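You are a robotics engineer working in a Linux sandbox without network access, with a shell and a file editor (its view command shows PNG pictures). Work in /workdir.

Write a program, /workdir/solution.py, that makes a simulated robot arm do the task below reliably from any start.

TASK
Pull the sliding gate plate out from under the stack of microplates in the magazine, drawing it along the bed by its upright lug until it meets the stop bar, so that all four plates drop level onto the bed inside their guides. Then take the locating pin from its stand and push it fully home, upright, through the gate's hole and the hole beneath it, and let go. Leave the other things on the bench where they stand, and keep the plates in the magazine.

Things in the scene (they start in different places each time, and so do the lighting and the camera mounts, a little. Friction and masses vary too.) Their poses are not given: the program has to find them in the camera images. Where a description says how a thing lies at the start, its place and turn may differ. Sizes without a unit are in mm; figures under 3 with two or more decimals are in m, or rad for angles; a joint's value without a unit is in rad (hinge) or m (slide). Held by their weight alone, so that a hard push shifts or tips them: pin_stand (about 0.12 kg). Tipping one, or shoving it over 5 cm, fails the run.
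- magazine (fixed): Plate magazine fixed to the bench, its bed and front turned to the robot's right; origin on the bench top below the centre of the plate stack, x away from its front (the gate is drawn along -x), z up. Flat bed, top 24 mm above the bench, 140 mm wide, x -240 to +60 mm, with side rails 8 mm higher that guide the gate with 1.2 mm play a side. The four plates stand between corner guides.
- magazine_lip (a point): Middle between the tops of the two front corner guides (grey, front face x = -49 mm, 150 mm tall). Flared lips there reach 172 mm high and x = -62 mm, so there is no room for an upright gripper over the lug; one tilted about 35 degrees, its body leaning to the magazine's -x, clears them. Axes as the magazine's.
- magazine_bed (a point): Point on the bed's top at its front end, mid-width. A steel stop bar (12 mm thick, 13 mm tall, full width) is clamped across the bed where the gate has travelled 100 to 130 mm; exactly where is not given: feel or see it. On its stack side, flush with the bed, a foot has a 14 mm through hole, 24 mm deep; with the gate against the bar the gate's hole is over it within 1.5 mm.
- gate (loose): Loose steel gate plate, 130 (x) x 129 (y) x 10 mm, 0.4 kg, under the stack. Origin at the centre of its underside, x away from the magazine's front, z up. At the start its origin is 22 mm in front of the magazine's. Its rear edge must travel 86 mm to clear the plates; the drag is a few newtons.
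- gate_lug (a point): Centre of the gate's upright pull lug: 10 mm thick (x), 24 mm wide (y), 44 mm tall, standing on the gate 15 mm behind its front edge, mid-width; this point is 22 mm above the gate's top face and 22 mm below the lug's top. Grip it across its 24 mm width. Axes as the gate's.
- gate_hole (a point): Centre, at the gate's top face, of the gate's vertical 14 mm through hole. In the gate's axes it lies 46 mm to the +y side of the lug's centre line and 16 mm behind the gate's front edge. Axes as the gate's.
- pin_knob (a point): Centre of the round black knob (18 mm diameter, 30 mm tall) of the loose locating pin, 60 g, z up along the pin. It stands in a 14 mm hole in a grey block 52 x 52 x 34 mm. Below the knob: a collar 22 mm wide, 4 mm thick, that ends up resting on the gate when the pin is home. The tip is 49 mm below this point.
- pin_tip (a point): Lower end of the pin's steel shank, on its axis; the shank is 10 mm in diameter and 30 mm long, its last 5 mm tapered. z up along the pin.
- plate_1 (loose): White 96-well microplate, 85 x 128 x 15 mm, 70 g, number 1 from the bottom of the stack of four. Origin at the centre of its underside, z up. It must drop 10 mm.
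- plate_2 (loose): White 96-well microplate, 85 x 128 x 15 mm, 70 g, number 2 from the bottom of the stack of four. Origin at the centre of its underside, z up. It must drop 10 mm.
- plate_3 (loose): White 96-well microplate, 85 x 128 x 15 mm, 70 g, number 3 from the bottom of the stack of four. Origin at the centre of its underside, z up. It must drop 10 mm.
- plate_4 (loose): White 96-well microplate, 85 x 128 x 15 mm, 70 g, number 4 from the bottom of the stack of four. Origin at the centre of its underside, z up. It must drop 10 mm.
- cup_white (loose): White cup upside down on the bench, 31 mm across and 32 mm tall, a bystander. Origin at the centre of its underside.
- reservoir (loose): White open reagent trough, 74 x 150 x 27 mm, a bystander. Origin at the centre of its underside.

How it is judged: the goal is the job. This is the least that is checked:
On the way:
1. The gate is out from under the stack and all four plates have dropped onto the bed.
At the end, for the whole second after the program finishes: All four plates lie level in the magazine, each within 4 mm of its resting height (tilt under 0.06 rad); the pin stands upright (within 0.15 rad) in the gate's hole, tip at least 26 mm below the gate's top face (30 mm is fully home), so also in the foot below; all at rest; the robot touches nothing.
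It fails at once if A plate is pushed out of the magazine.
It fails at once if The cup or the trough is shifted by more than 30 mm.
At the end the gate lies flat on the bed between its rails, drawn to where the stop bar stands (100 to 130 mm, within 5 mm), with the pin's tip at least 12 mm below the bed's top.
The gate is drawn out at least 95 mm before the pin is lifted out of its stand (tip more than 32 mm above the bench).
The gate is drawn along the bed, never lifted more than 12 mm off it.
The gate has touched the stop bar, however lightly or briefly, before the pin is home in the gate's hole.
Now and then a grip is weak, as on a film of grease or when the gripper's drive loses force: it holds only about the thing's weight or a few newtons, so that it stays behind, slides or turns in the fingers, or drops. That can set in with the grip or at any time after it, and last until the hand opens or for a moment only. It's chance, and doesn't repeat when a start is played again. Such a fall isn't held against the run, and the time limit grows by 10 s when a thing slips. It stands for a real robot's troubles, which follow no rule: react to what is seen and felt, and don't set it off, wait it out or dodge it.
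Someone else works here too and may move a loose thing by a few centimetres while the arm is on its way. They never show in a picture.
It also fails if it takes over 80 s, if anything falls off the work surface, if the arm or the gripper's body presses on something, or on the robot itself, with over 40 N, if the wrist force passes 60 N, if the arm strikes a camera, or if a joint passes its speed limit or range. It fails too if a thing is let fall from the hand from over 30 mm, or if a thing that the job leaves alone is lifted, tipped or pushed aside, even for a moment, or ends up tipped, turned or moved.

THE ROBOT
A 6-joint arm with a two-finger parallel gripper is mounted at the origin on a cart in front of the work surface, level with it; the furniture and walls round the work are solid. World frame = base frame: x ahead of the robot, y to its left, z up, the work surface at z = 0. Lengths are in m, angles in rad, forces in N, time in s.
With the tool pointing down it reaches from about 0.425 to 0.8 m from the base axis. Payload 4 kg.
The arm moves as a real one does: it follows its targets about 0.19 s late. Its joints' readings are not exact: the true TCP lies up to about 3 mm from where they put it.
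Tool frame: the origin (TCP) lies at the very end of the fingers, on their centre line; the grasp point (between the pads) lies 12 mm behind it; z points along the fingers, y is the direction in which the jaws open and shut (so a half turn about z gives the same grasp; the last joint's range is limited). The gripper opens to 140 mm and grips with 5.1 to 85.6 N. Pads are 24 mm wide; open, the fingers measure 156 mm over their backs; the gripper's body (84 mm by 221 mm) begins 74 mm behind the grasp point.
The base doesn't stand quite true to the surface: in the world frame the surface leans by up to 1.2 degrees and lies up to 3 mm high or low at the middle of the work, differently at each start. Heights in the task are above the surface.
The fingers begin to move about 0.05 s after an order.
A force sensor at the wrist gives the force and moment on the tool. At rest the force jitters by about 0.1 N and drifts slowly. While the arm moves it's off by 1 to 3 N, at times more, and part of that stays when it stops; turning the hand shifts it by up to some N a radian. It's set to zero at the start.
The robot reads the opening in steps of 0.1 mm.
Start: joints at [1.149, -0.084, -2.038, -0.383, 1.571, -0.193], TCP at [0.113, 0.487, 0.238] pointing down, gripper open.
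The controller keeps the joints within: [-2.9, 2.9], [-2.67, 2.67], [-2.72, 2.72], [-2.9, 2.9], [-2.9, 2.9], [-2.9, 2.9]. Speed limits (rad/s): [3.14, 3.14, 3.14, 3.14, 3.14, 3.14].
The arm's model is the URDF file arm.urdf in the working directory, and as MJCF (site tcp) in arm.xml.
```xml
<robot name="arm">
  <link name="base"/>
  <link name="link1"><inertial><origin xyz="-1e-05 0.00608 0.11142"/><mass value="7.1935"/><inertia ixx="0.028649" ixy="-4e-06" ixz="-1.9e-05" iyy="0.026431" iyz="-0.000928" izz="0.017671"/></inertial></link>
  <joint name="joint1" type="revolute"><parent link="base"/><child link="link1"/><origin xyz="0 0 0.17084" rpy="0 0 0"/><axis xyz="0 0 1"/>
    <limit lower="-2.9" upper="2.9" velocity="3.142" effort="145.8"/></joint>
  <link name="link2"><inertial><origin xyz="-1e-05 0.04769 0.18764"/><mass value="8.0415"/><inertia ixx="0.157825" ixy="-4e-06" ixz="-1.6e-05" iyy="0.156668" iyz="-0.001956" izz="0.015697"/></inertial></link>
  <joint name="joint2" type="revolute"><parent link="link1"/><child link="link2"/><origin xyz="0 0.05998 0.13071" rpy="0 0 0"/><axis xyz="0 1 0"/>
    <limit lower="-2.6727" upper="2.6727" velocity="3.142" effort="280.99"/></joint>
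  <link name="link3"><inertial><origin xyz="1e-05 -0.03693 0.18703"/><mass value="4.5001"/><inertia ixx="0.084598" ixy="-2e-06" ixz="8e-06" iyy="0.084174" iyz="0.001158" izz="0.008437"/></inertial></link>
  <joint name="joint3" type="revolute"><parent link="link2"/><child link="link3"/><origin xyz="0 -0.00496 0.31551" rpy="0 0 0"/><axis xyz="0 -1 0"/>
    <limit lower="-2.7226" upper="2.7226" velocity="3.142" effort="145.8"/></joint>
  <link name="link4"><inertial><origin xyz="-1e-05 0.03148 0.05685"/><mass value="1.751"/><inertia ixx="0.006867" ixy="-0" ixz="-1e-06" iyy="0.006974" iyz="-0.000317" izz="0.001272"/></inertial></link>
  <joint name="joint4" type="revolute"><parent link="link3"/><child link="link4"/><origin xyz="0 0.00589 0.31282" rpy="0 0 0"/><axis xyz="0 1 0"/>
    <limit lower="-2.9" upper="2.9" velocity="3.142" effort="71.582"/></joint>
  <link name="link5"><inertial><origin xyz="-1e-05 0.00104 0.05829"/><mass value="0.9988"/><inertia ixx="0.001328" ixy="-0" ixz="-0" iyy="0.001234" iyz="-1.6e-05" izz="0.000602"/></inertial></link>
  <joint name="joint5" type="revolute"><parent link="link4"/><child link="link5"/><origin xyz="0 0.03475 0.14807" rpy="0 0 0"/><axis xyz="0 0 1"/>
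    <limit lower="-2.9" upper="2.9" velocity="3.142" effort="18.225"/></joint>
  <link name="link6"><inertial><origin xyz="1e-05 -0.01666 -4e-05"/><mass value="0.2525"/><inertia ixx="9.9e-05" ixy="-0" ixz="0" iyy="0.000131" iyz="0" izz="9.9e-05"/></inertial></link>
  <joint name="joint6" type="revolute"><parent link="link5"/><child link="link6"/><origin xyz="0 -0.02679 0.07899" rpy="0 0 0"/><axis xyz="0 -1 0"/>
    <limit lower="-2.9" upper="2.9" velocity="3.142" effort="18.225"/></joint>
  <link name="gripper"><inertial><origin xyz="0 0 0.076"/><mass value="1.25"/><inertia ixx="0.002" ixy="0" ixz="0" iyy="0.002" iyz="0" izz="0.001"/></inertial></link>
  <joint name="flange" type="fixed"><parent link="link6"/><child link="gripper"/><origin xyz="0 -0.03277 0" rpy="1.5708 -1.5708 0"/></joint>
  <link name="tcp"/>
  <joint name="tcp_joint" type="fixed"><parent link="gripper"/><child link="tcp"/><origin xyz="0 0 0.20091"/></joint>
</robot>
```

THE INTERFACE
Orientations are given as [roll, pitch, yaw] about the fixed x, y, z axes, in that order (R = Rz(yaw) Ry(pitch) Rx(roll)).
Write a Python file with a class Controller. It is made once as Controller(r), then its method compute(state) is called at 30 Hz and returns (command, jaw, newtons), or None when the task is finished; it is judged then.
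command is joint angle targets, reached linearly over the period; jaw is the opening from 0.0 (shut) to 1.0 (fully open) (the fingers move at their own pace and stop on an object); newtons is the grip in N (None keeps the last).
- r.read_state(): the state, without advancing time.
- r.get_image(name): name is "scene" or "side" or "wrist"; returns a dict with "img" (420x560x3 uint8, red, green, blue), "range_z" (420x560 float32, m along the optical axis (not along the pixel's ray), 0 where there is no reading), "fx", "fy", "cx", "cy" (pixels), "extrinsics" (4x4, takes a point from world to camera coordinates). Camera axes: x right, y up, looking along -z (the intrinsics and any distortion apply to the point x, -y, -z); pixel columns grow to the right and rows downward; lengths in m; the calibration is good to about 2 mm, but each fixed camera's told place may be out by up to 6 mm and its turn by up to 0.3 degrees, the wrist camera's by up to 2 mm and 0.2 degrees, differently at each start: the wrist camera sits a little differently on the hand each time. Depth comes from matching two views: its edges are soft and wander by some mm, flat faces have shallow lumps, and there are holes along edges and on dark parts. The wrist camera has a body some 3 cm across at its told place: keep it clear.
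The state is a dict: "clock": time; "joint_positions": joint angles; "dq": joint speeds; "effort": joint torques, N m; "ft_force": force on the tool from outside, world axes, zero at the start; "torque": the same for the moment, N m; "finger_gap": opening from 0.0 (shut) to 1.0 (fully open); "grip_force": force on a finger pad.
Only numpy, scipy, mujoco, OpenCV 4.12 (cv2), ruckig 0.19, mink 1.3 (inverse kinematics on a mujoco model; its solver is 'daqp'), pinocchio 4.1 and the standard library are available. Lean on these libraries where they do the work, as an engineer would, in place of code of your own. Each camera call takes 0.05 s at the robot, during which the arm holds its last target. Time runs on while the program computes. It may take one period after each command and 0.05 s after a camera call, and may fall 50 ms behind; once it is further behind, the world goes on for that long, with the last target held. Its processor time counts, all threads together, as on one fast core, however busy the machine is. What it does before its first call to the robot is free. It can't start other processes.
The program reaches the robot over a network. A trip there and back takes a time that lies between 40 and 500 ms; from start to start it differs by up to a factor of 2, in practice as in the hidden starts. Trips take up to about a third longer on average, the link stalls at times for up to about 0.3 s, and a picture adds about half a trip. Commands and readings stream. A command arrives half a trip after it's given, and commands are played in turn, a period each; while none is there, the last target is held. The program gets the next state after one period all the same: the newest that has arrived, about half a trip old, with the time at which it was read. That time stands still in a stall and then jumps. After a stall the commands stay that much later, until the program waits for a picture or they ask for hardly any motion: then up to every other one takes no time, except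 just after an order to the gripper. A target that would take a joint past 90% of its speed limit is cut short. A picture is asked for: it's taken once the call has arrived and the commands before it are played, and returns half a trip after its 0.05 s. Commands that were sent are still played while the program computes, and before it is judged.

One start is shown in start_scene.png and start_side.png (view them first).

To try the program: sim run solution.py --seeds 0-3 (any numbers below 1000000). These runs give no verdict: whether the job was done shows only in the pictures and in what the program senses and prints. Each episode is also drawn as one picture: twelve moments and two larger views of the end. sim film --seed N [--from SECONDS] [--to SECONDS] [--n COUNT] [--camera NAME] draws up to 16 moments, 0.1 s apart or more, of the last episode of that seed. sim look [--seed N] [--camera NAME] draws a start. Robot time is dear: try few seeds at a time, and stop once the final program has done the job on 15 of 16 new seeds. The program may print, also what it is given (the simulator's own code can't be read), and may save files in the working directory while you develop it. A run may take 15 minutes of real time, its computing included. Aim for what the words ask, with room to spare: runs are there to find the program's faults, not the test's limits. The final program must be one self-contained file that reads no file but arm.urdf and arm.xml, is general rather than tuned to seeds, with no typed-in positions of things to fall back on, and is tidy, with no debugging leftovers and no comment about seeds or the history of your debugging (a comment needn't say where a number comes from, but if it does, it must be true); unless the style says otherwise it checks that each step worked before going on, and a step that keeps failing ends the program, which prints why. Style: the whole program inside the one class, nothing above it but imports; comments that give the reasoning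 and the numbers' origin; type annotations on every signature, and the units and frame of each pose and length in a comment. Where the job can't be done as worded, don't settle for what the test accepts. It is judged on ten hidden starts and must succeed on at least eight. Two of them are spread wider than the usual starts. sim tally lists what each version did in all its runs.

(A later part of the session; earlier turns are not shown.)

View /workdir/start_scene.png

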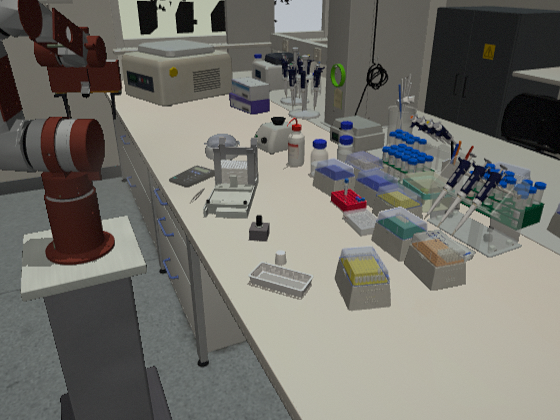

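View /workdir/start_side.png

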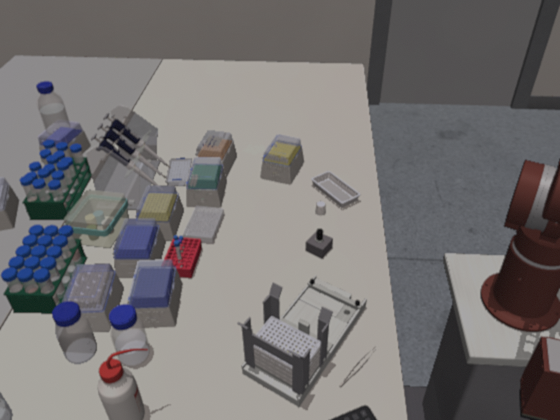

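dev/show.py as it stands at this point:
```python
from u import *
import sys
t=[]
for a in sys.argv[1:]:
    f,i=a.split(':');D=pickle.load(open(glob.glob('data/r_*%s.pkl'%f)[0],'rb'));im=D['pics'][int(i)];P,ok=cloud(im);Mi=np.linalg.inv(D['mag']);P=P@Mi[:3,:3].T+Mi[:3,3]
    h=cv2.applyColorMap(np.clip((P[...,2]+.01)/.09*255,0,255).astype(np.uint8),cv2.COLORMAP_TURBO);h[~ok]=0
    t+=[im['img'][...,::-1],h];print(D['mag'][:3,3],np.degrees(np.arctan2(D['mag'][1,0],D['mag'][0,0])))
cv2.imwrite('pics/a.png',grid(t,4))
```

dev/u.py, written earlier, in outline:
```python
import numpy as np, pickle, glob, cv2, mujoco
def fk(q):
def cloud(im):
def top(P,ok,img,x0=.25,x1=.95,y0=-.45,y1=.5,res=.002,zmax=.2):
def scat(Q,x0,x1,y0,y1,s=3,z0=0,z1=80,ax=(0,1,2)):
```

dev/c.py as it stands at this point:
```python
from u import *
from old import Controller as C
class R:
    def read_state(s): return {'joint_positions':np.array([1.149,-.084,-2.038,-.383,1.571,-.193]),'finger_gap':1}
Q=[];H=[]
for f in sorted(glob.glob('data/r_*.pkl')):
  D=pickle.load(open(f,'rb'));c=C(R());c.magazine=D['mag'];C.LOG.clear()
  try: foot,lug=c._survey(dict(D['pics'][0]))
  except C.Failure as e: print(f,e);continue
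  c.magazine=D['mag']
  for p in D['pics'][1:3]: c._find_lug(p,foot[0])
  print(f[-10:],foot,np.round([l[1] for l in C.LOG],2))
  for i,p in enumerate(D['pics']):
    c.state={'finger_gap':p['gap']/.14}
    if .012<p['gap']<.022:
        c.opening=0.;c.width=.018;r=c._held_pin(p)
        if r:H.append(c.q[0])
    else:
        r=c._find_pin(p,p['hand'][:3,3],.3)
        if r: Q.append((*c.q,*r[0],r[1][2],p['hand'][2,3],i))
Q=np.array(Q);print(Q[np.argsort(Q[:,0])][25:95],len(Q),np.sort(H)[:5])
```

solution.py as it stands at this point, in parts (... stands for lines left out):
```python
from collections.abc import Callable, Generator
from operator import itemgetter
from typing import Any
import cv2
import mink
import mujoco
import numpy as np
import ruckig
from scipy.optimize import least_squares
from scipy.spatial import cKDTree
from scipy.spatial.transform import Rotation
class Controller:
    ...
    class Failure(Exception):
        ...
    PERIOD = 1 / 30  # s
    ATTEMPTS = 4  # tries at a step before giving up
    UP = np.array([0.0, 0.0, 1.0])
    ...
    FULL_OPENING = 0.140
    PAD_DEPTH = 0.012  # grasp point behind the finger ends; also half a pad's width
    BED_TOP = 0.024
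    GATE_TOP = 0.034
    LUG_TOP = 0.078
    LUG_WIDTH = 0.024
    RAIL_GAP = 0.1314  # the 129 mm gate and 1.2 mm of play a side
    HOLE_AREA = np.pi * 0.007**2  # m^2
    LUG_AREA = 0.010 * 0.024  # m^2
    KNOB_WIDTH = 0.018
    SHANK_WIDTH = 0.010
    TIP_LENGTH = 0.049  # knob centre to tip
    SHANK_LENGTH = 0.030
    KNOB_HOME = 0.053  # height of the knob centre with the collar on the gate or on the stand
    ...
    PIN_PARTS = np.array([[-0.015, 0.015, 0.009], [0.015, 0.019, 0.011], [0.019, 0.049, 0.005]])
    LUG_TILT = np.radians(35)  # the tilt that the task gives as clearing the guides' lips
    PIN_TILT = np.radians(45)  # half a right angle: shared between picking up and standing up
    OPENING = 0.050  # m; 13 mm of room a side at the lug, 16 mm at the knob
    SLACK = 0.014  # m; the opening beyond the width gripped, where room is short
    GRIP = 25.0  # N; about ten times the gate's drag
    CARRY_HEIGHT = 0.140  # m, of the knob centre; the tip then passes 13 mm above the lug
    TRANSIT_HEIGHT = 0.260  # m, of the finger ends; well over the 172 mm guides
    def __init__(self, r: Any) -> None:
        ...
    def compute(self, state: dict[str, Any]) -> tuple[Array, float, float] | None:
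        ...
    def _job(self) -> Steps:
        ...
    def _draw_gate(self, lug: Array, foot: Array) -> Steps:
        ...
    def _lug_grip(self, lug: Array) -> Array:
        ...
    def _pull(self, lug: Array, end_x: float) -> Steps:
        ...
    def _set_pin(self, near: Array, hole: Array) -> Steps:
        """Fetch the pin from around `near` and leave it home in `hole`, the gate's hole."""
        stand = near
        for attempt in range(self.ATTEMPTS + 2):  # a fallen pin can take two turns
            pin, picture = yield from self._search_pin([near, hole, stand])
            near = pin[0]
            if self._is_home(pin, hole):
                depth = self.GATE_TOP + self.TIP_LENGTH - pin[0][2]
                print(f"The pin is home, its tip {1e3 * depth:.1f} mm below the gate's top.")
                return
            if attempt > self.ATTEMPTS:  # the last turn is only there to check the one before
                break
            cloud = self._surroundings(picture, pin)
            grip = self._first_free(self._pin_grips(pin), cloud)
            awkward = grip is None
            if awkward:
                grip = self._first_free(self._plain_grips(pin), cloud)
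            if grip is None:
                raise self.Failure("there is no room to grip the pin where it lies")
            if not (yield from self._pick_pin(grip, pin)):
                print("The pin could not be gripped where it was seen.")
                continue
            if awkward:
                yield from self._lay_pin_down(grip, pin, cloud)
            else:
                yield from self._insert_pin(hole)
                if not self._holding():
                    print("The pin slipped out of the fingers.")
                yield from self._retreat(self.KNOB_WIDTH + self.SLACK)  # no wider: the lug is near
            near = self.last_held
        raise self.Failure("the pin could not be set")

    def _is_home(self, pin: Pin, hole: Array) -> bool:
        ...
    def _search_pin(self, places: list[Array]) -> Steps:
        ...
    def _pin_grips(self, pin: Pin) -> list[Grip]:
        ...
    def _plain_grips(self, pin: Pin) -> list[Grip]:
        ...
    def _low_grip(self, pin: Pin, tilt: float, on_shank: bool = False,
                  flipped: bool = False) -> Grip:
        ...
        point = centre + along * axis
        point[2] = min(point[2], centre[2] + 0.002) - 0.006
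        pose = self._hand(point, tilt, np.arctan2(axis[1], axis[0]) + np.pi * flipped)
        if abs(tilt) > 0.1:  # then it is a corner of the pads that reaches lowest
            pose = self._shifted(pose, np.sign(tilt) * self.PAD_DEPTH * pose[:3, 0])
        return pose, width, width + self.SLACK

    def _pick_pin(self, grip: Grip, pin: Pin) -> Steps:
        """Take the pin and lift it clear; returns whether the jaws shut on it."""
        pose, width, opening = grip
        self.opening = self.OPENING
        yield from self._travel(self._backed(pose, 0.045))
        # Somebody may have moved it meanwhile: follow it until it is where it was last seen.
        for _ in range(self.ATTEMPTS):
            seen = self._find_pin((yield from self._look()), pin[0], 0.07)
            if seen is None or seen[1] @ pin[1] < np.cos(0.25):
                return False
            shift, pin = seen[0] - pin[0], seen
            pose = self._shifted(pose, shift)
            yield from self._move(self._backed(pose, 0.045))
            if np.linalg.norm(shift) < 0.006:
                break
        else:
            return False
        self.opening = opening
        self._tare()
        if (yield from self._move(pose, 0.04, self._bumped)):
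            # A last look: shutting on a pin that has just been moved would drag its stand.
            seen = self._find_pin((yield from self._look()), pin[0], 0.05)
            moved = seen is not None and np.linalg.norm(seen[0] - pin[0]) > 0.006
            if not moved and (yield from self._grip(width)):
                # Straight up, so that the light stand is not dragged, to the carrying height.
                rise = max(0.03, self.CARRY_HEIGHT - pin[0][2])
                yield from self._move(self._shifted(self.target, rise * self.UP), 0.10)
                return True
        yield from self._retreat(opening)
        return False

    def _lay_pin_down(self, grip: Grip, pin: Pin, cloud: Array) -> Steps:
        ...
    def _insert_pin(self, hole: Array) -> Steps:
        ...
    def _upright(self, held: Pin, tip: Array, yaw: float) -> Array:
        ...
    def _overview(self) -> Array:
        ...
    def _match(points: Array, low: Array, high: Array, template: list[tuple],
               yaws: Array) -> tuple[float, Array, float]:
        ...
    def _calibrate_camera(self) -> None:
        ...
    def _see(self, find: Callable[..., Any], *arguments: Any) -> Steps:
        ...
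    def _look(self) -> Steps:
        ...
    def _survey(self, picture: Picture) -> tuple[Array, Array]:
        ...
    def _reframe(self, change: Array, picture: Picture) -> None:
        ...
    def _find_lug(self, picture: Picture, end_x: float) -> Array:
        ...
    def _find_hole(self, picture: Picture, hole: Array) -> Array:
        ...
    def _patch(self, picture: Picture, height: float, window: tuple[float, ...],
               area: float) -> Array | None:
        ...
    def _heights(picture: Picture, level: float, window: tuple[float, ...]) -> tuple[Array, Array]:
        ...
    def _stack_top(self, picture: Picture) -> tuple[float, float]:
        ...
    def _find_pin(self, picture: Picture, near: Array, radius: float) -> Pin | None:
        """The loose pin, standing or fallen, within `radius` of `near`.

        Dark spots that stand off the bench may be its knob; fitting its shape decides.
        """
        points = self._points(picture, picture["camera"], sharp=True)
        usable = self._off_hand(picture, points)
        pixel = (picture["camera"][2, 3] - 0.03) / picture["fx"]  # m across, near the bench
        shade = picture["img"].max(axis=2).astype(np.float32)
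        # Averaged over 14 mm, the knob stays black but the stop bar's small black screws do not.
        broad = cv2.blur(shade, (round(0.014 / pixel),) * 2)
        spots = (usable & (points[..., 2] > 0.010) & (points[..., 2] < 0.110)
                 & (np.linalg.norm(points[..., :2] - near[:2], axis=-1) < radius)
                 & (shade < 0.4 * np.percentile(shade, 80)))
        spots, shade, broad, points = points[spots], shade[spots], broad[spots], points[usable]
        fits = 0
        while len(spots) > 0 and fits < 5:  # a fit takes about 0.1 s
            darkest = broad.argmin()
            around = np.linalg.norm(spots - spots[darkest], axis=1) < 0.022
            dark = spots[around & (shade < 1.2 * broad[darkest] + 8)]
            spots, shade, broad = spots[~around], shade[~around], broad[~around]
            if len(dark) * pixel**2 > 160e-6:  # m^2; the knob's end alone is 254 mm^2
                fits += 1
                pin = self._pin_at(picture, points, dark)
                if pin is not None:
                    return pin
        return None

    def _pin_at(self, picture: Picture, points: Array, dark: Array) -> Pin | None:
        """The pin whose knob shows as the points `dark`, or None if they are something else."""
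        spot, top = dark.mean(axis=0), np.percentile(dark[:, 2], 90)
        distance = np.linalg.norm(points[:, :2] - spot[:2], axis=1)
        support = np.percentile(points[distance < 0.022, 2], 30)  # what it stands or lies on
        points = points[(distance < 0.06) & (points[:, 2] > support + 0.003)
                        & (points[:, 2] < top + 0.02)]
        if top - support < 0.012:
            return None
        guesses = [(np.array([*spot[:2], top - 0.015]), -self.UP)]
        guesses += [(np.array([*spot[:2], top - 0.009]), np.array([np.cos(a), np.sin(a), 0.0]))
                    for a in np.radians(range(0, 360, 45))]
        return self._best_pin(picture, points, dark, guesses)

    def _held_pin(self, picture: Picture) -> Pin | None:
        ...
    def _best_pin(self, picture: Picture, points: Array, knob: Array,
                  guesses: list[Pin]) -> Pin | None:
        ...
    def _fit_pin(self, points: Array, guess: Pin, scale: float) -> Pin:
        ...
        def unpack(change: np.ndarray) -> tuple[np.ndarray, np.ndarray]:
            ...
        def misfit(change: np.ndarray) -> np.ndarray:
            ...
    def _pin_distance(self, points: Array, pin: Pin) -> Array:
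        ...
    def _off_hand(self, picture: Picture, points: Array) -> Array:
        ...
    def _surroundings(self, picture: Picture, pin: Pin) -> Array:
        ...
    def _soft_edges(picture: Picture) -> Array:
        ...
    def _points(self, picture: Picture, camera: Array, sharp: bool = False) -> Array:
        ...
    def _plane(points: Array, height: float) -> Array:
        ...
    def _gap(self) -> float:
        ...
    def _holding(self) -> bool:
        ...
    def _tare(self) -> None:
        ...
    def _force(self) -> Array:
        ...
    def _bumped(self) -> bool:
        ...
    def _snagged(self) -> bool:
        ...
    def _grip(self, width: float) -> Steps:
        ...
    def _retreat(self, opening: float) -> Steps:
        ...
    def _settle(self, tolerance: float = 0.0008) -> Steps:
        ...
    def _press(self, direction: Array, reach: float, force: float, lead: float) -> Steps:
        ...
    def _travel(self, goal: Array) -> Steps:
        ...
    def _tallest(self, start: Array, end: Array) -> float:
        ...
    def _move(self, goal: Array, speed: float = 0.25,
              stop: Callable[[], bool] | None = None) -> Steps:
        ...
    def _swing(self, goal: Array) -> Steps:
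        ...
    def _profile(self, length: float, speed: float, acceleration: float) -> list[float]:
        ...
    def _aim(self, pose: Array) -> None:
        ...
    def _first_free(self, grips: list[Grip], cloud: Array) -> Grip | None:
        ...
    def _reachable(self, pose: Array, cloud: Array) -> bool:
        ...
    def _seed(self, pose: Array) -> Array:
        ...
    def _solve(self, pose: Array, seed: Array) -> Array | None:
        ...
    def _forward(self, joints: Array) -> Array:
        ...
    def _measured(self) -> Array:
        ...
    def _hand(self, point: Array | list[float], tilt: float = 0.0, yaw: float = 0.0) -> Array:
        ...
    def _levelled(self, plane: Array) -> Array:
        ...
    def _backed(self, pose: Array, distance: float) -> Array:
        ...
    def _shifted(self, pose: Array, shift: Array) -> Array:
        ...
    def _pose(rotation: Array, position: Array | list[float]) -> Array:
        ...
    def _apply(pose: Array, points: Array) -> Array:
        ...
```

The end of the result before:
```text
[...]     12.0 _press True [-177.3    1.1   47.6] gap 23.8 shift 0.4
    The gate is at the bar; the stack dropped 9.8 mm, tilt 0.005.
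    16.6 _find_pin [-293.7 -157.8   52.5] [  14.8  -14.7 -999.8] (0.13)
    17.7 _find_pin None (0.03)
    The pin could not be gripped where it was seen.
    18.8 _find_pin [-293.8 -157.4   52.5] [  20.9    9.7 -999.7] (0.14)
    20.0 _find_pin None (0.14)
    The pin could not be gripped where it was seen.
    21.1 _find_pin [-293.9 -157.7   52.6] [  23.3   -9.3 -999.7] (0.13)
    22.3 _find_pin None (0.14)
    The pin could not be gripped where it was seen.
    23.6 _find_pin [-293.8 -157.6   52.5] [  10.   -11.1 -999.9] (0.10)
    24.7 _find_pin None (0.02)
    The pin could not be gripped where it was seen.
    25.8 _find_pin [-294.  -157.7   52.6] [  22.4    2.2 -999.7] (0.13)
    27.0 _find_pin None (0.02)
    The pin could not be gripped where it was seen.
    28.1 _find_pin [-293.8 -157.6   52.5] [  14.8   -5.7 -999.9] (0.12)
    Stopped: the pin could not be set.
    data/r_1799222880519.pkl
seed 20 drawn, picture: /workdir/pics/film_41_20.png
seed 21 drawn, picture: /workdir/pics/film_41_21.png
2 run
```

```bash
cd /workdir; python3 dev/show.py 880519:3 880519:4 880519:6 927021:5; cat > dev/c.py <<'E'
from u import *
import sys;sys.path.insert(0,'/workdir')
from solution import Controller as C
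class R:
    def read_state(s): return {'joint_positions':np.array([1.149,-.084,-2.038,-.383,1.571,-.193]),'finger_gap':1}
D=pickle.load(open(glob.glob('data/r_*880519.pkl')[0],'rb'))
for i in(3,4,6,8,10):
  c=C(R());c.magazine=D['mag'];p=D['pics'][i];c.state={'finger_gap':p['gap']/.14}
  o=c._best_pin
  def f(pic,pts,dark,gs):
    r=c._fit_pin(dark,gs[0],.001);d=c._pin_distance(dark,r);print('cand',len(dark),len(pts),dark.mean(0),r,np.mean(abs(d)<.0012),np.mean(d>.002))
    return o(pic,pts,dark,gs)
  c._best_pin=f
  print(i,p['hand'][:3,3],c._find_pin(p,np.array([-.294,-.157,0]),.07))
p=D['pics'][4];g=p['img'].max(2);print(np.percentile(g,80));print(g[205:270:3,240:290:2]);print((p['range_z'][205:270:3,240:290:2]*1e3).astype(int))
E
python3 dev/c.py
```

View /workdir/pics/a.png

```text
[ 0.5839  0.1214 -0.0015] 57.112385174397964
[ 0.5839  0.1214 -0.0015] 57.112385174397964
[ 0.5839  0.1214 -0.0015] 57.112385174397964
[ 0.4949  0.1206 -0.0026] 69.63469913417374
cand 520 845 [-0.2902 -0.1578  0.0642] (array([-0.2937, -0.1578,  0.0526]), array([ 0.0232, -0.0197, -0.9995])) 0.9653846153846154 0.0
3 [-0.2887 -0.1498  0.1105] (array([-0.2937, -0.1578,  0.0525]), array([ 0.0148, -0.0147, -0.9998]))
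4 [-0.2936 -0.1577  0.0881] None
cand 478 5778 [-0.2663 -0.1617  0.0329] (array([-0.2682, -0.161 ,  0.0185]), array([ 0.0309, -0.0126, -0.9994])) 0.6820083682008368 0.2280334728033473
6 [-0.2936 -0.1576  0.088 ] None
cand 535 5818 [-0.2667 -0.1635  0.0328] (array([-0.2682, -0.1628,  0.0185]), array([ 0.0278, -0.0055, -0.9996])) 0.6654205607476635 0.2411214953271028
8 [-0.2937 -0.1579  0.088 ] None
10 [-0.2934 -0.1577  0.088 ] None
211.0
[[ 62  61  62  63  63  63  63  63  61  62  62  63  62  62  63  63  62  63  62  64  63  64  63  63  63]
 [ 63  62  62  61  62  62  62  62  63  61  62  62  62  62  62  63  63  63  62  62  62  63  63  63  64]
 [ 61  61  61  62  62  61  62  62  61  59  59  60  60  61  62  62  62  63  63  62  62  62  63  63  63]
 [ 61  61  61  61  63  61  59  61  71  81  84  83  83  79  76  63  59  61  62  62  63  62  62  63  62]
 [ 61  61  61  62  61  71  80  84  80  66  57  63  66  69  78  85  80  65  59  62  62  63  63  62  63]
 [ 61  61  62  60  71  81  66  42  18   8   8   6   5   6  20  72 100  85  78  62  62  63  63  62  62]
 [ 61  62  61  72  79  52  13   8   7   8   7   8   7   7   6   8  22  54  83  73  60  62  62  61  61]
 [ 63  62  64  79  51  11   9  10   9   9   7  11   6   9   5   6   7  20  73  87  78  79  77  78  63]
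 [ 90  89  88  66  22   9   6   6   8   9   8  11   6  10   9   9   5   6  58 127 107 122 124 119  83]
 [120 117  91  46   9  10  11  19  20  21  23  22  18  13   9   7   7   6  65 147 133 122 124 124 123]
 [119 119  84  24  13  18  20  21  21  18  19  21  21  19  17  12  10   5  69 148 132 122 124 124 124]
 [119 113  59  13  15  18  18  17  19  18  18  19  18  19  17  16  14   8  81 138 124 124 124 124 124]
 [119 107  37  18  19  17  16  17  17  16  18  19  17  17  23  28  20  15  70 120 123 123 124 123 124]
 [118  95  35  29  31  28  32  26  22  31  38  37  30  35  40  41  40  34  79 120 122 123 124 124 123]
 [118  88  32  29  31  33  32  33  34  34  36  37  37  38  40  40  41  35  87 122 123 123 123 124 123]
 [120 107  50  30  30  31  32  33  33  35  35  35  36  37  36  33  35  37 101 123 122 122 123 123 123]
 [118 118  96  40  29  30  30  32  33  32  35  35  35  36  36  35  36  76 117 122 123 123 123 123 123]
 [118 118 117  83  37  29  29  31  30  31  32  34  34  35  34  36  83 117 122 122 122 122 123 123 123]
 [118 118 118 118 110  89  52  30  29  32  30  29  34  50  80  99 119 121 122 122 122 123 122 123 123]
 [118 118 118 118 118 119 116 105  99  93  91  89 105 118 121 121 121 121 122 121 122 122 123 132 166]
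 [121 118 118 118 119 119 119 119 119 120 120 121 121 121 121 121 121 121 121 121 121 134 171 202 213]
 [169 123 118 119 119 118 119 119 119 119 119 120 120 119 120 120 119 120 122 136 176 207 214 213 214]]
[[241 241 242 241 240 242 241 241 240 241 241 241 240 241 241 242 241 242 241 241 241 241 242 240 242]
 [242 241 241 240 241 241 241 241 241 241 241 241 241 241 242 242 242 241 241 241 241 242 241 242 241]
 [242 243 242 242 242 242 241 240 242 241 241 241 241 241 241 241 241 242 241 241 241 242 241 239 241]
 [242 242 242 242 242 242 239 239 239 238 238 239 239 240 239 241 242 242 242 240 242 242 241 241 242]
 [242 242 243 242 241 239 238 237 238 238 237 236 236 238 237 238 239 241 243 243 243 244 240 242 241]
 [243 243 243 242 239 239 237 235 231 231 232 233   0 235 237 239 239 239 242 242 242 244 244 241 242]
 [242 242 243 240 240 236 231 228 226 225 226 227 227 228 230 233   0 239 239 242 243 243 243 243 242]
 [243 244 243 240 235 227 223 222 221 219 218 220 219 221 224 227 230 235 239 241 243 243 242 244 242]
 [244 244 241 237 226 219   0   0   0   0   0   0 215 215   0   0 224 231 236 240 242 244 243 244 245]
 [244 243 239 226 217 213 210   0   0   0   0   0 210   0   0   0   0 224 231 241 242 245 245 244 244]
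 [245 245 230 217 211 210 210 210   0   0   0 211 209 209   0 212 213 218 227 239 243 245 246 245 245]
 [246 240 220 211 210 210 209 209   0   0 210 210 209   0   0 209 212 213 225 242 246 246 246 246 246]
 [247 238 215 211 211   0   0   0   0   0 211 210   0   0 210 210 210 211 223 244 245 245 245 246 246]
 [246 237 212 209 210 212   0   0   0   0 210 210 210 211 210 212 210 210 228 245 246 246 247 246 246]
 [246 229 212 210 210 211 211   0   0   0 211 211 211 211 210 211 211 211 233 247 246 246 247 247 248]
 [246 228 213 212 212 211 212 212 211 210 211 212 211 211 211 211 211 211 232 248 246 247 248 246 246]
 [248 246 222 213 211 212 212 212 211 212 212   0 212 211 211 212 214   0 245 247 247 246 247 247 247]
 [248 248 240 214 212 211 212 212 211 212   0   0 212 212 212 215   0 248 248 247 248 248 247 247 249]
 [247 247 249 242 230 216 212 213   0 213 212 213 214 215 222 239 249 248 249 249 249 249 249 248 248]
 [250 250 249 250 249 247 242 241 241 231 230 238 245 247 249 250 249 250 248 250 247 248 249 255   0]
 [250 250 249 249 250 249 250 249 249 249 251 250 250 249 250 250 249 248 251 250 250 253 276 285 284]
 [256 250 249 250 251 248 250 250 250 248 249 248 249 249 250 251 249 249 251 258 275 286 286 286 286]]
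```

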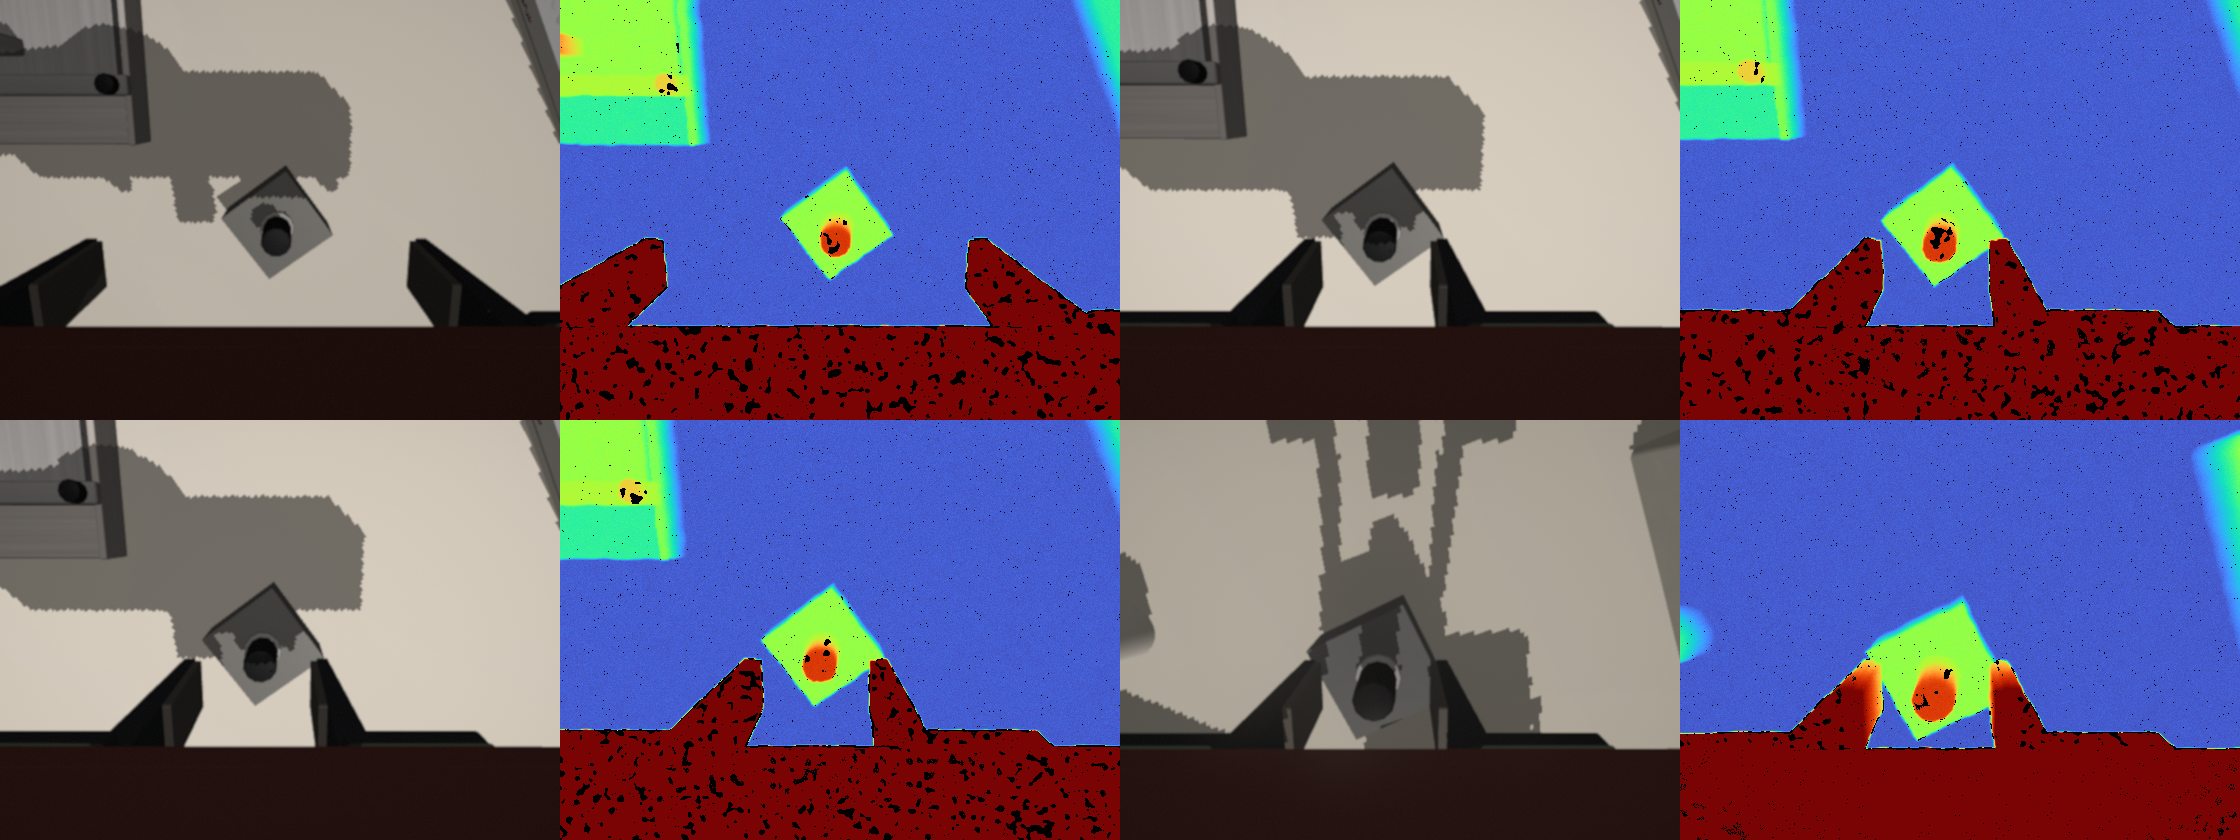

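```bash
cd /workdir; cp solution.py dev/old.py; python3 - <<'E'
s=open('solution.py').read()
def rep(a,b):
    global s
    assert s.count(a)==1,(s.count(a),a); s=s.replace(a,b)
rep('''        # Averaged over 14 mm''','''        shade /= np.percentile(shade, 80)  # 1 is the lit bench; the knob is 0.03 to 0.25
        # Averaged over 14 mm''')
rep("                 & (shade < 0.4 * np.percentile(shade, 80)))","                 & (shade < 0.4))")
rep("(shade < 1.2 * broad[darkest] + 8)]","(shade < max(0.26, 1.2 * broad[darkest] + 0.05))]")
rep('''        if top - support < 0.012:
            return None
''','''        dark = dark[dark[:, 2] > support + 0.005]  # in deep shadow the support is as dark
        if top - support < 0.012 or len(dark) < 30:
            return None
        spot = dark.mean(axis=0)
''')
rep('''    def _pick_pin(self, grip: Grip, pin: Pin) -> Steps:
        """Take the pin and lift it clear; returns whether the jaws shut on it."""''','''    def _pick_pin(self, grip: Grip, pin: Pin, confirmed: bool) -> Steps:
        """Take the pin and lift it clear; returns whether the jaws shut on it.

        A pose that two searches have `confirmed` is used even if the close view does not show it.
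        """''')
rep('''            if seen is None or seen[1] @''','''            if seen is None and confirmed:
                break
            if seen is None or seen[1] @''')
rep('''            near = pin[0]
            if self._is_home''','''            confirmed = attempt > 0 and bool(np.linalg.norm(pin[0] - near) < 0.003)
            near = pin[0]
            if self._is_home''')
rep("self._pick_pin(grip, pin))","self._pick_pin(grip, pin, confirmed))")
open('solution.py','w').write(s)
E
cat > dev/c.py <<'E'
from u import *
import sys;sys.path.insert(0,'/workdir')
from solution import Controller as C
from old import Controller as O
from multiprocessing import Pool
class R:
    def read_state(s): return {'joint_positions':np.array([1.149,-.084,-2.038,-.383,1.571,-.193]),'finger_gap':1}
def go(f):
  D=pickle.load(open(f,'rb'));out=[];n=0
  for i,p in enumerate(D['pics']):
    if .012<p['gap']<.022: continue
    r=[]
    for K in(O,C):
        c=K(R());c.magazine=D['mag'];c.state={'finger_gap':p['gap']/.14};r.append(c._find_pin(p,p['hand'][:3,3],.3))
    n+=r[1] is not None
    if r[0] is None and r[1] is None:
        if i>2: print(f[-10:],i,'neither',p['hand'][:3,3],round(p['gap'],3))
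    elif r[0] is None or r[1] is None or np.linalg.norm(r[0][0]-r[1][0])>.001 or np.linalg.norm(r[0][1]-r[1][1])>.04: print(f[-10:],i,r)
  return n
print(sum(Pool(4).map(go,sorted(glob.glob('data/r_*.pkl')))))
E
OMP_NUM_THREADS=1 OPENBLAS_NUM_THREADS=1 python3 dev/c.py
```

```text
913855.pkl 6 neither [-0.1871  0.0458  0.1283] 0.001
915536.pkl 6 [None, (array([-0.2834,  0.11  ,  0.0094]), array([-0.9812, -0.1798,  0.0702]))]
526098.pkl 3 neither [-0.21    0.0005  0.0884] 0.05
526098.pkl 4 neither [-0.2134  0.0002  0.1396] 0.05
526098.pkl 5 neither [-0.208  -0.0012  0.0884] 0.05
526098.pkl 6 neither [-0.1857  0.0002  0.1396] 0.05
526098.pkl 7 neither [-0.2098  0.0001  0.0885] 0.05
526098.pkl 8 neither [-0.1854  0.0002  0.1396] 0.05
155508.pkl 3 neither [-0.09   -0.0013  0.0874] 0.05
155508.pkl 4 neither [-0.1894  0.0002  0.1396] 0.05
927021.pkl 10 neither [-0.336  -0.1519  0.0031] 0.032
849160.pkl 3 [(array([-0.5164,  0.058 ,  0.0517]), array([ 0.0076,  0.0637, -0.9979])), (array([-0.5165,  0.0593,  0.0518]), array([ 0.0231,  0.0085, -0.9997]))]
306248.pkl 6 neither [-0.198  0.034  0.13 ] 0.001
314829.pkl 5 [None, (array([-0.3604, -0.0623,  0.0524]), array([ 0.0088,  0.0046, -1.    ]))]
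314829.pkl 9 neither [-0.2167  0.0263  0.1301] 0.001
546943.pkl 6 neither [-0.1953  0.0379  0.13  ] 0.001
880519.pkl 4 [None, (array([-0.2939, -0.1574,  0.0526]), array([ 0.012 ,  0.0011, -0.9999]))]
880519.pkl 6 [(array([-0.2051, -0.0145,  0.027 ]), array([ 0.1509, -0.9701,  0.1901])), (array([-0.2937, -0.1578,  0.0525]), array([-0.0027,  0.0083, -1.    ]))]
880519.pkl 8 [None, (array([-0.2938, -0.1578,  0.0527]), array([ 0.006 ,  0.0094, -0.9999]))]
880519.pkl 10 [(array([-0.2033, -0.034 ,  0.0282]), array([ 0.0033,  1.    , -0.0035])), (array([-0.2939, -0.1579,  0.0526]), array([ 0.0039,  0.0181, -0.9998]))]
880519.pkl 12 [(array([-0.2041, -0.0553,  0.0315]), array([-0.1803,  0.149 , -0.9723])), (array([-0.2939, -0.1578,  0.0526]), array([-0.0039,  0.0069, -1.    ]))]
144
```

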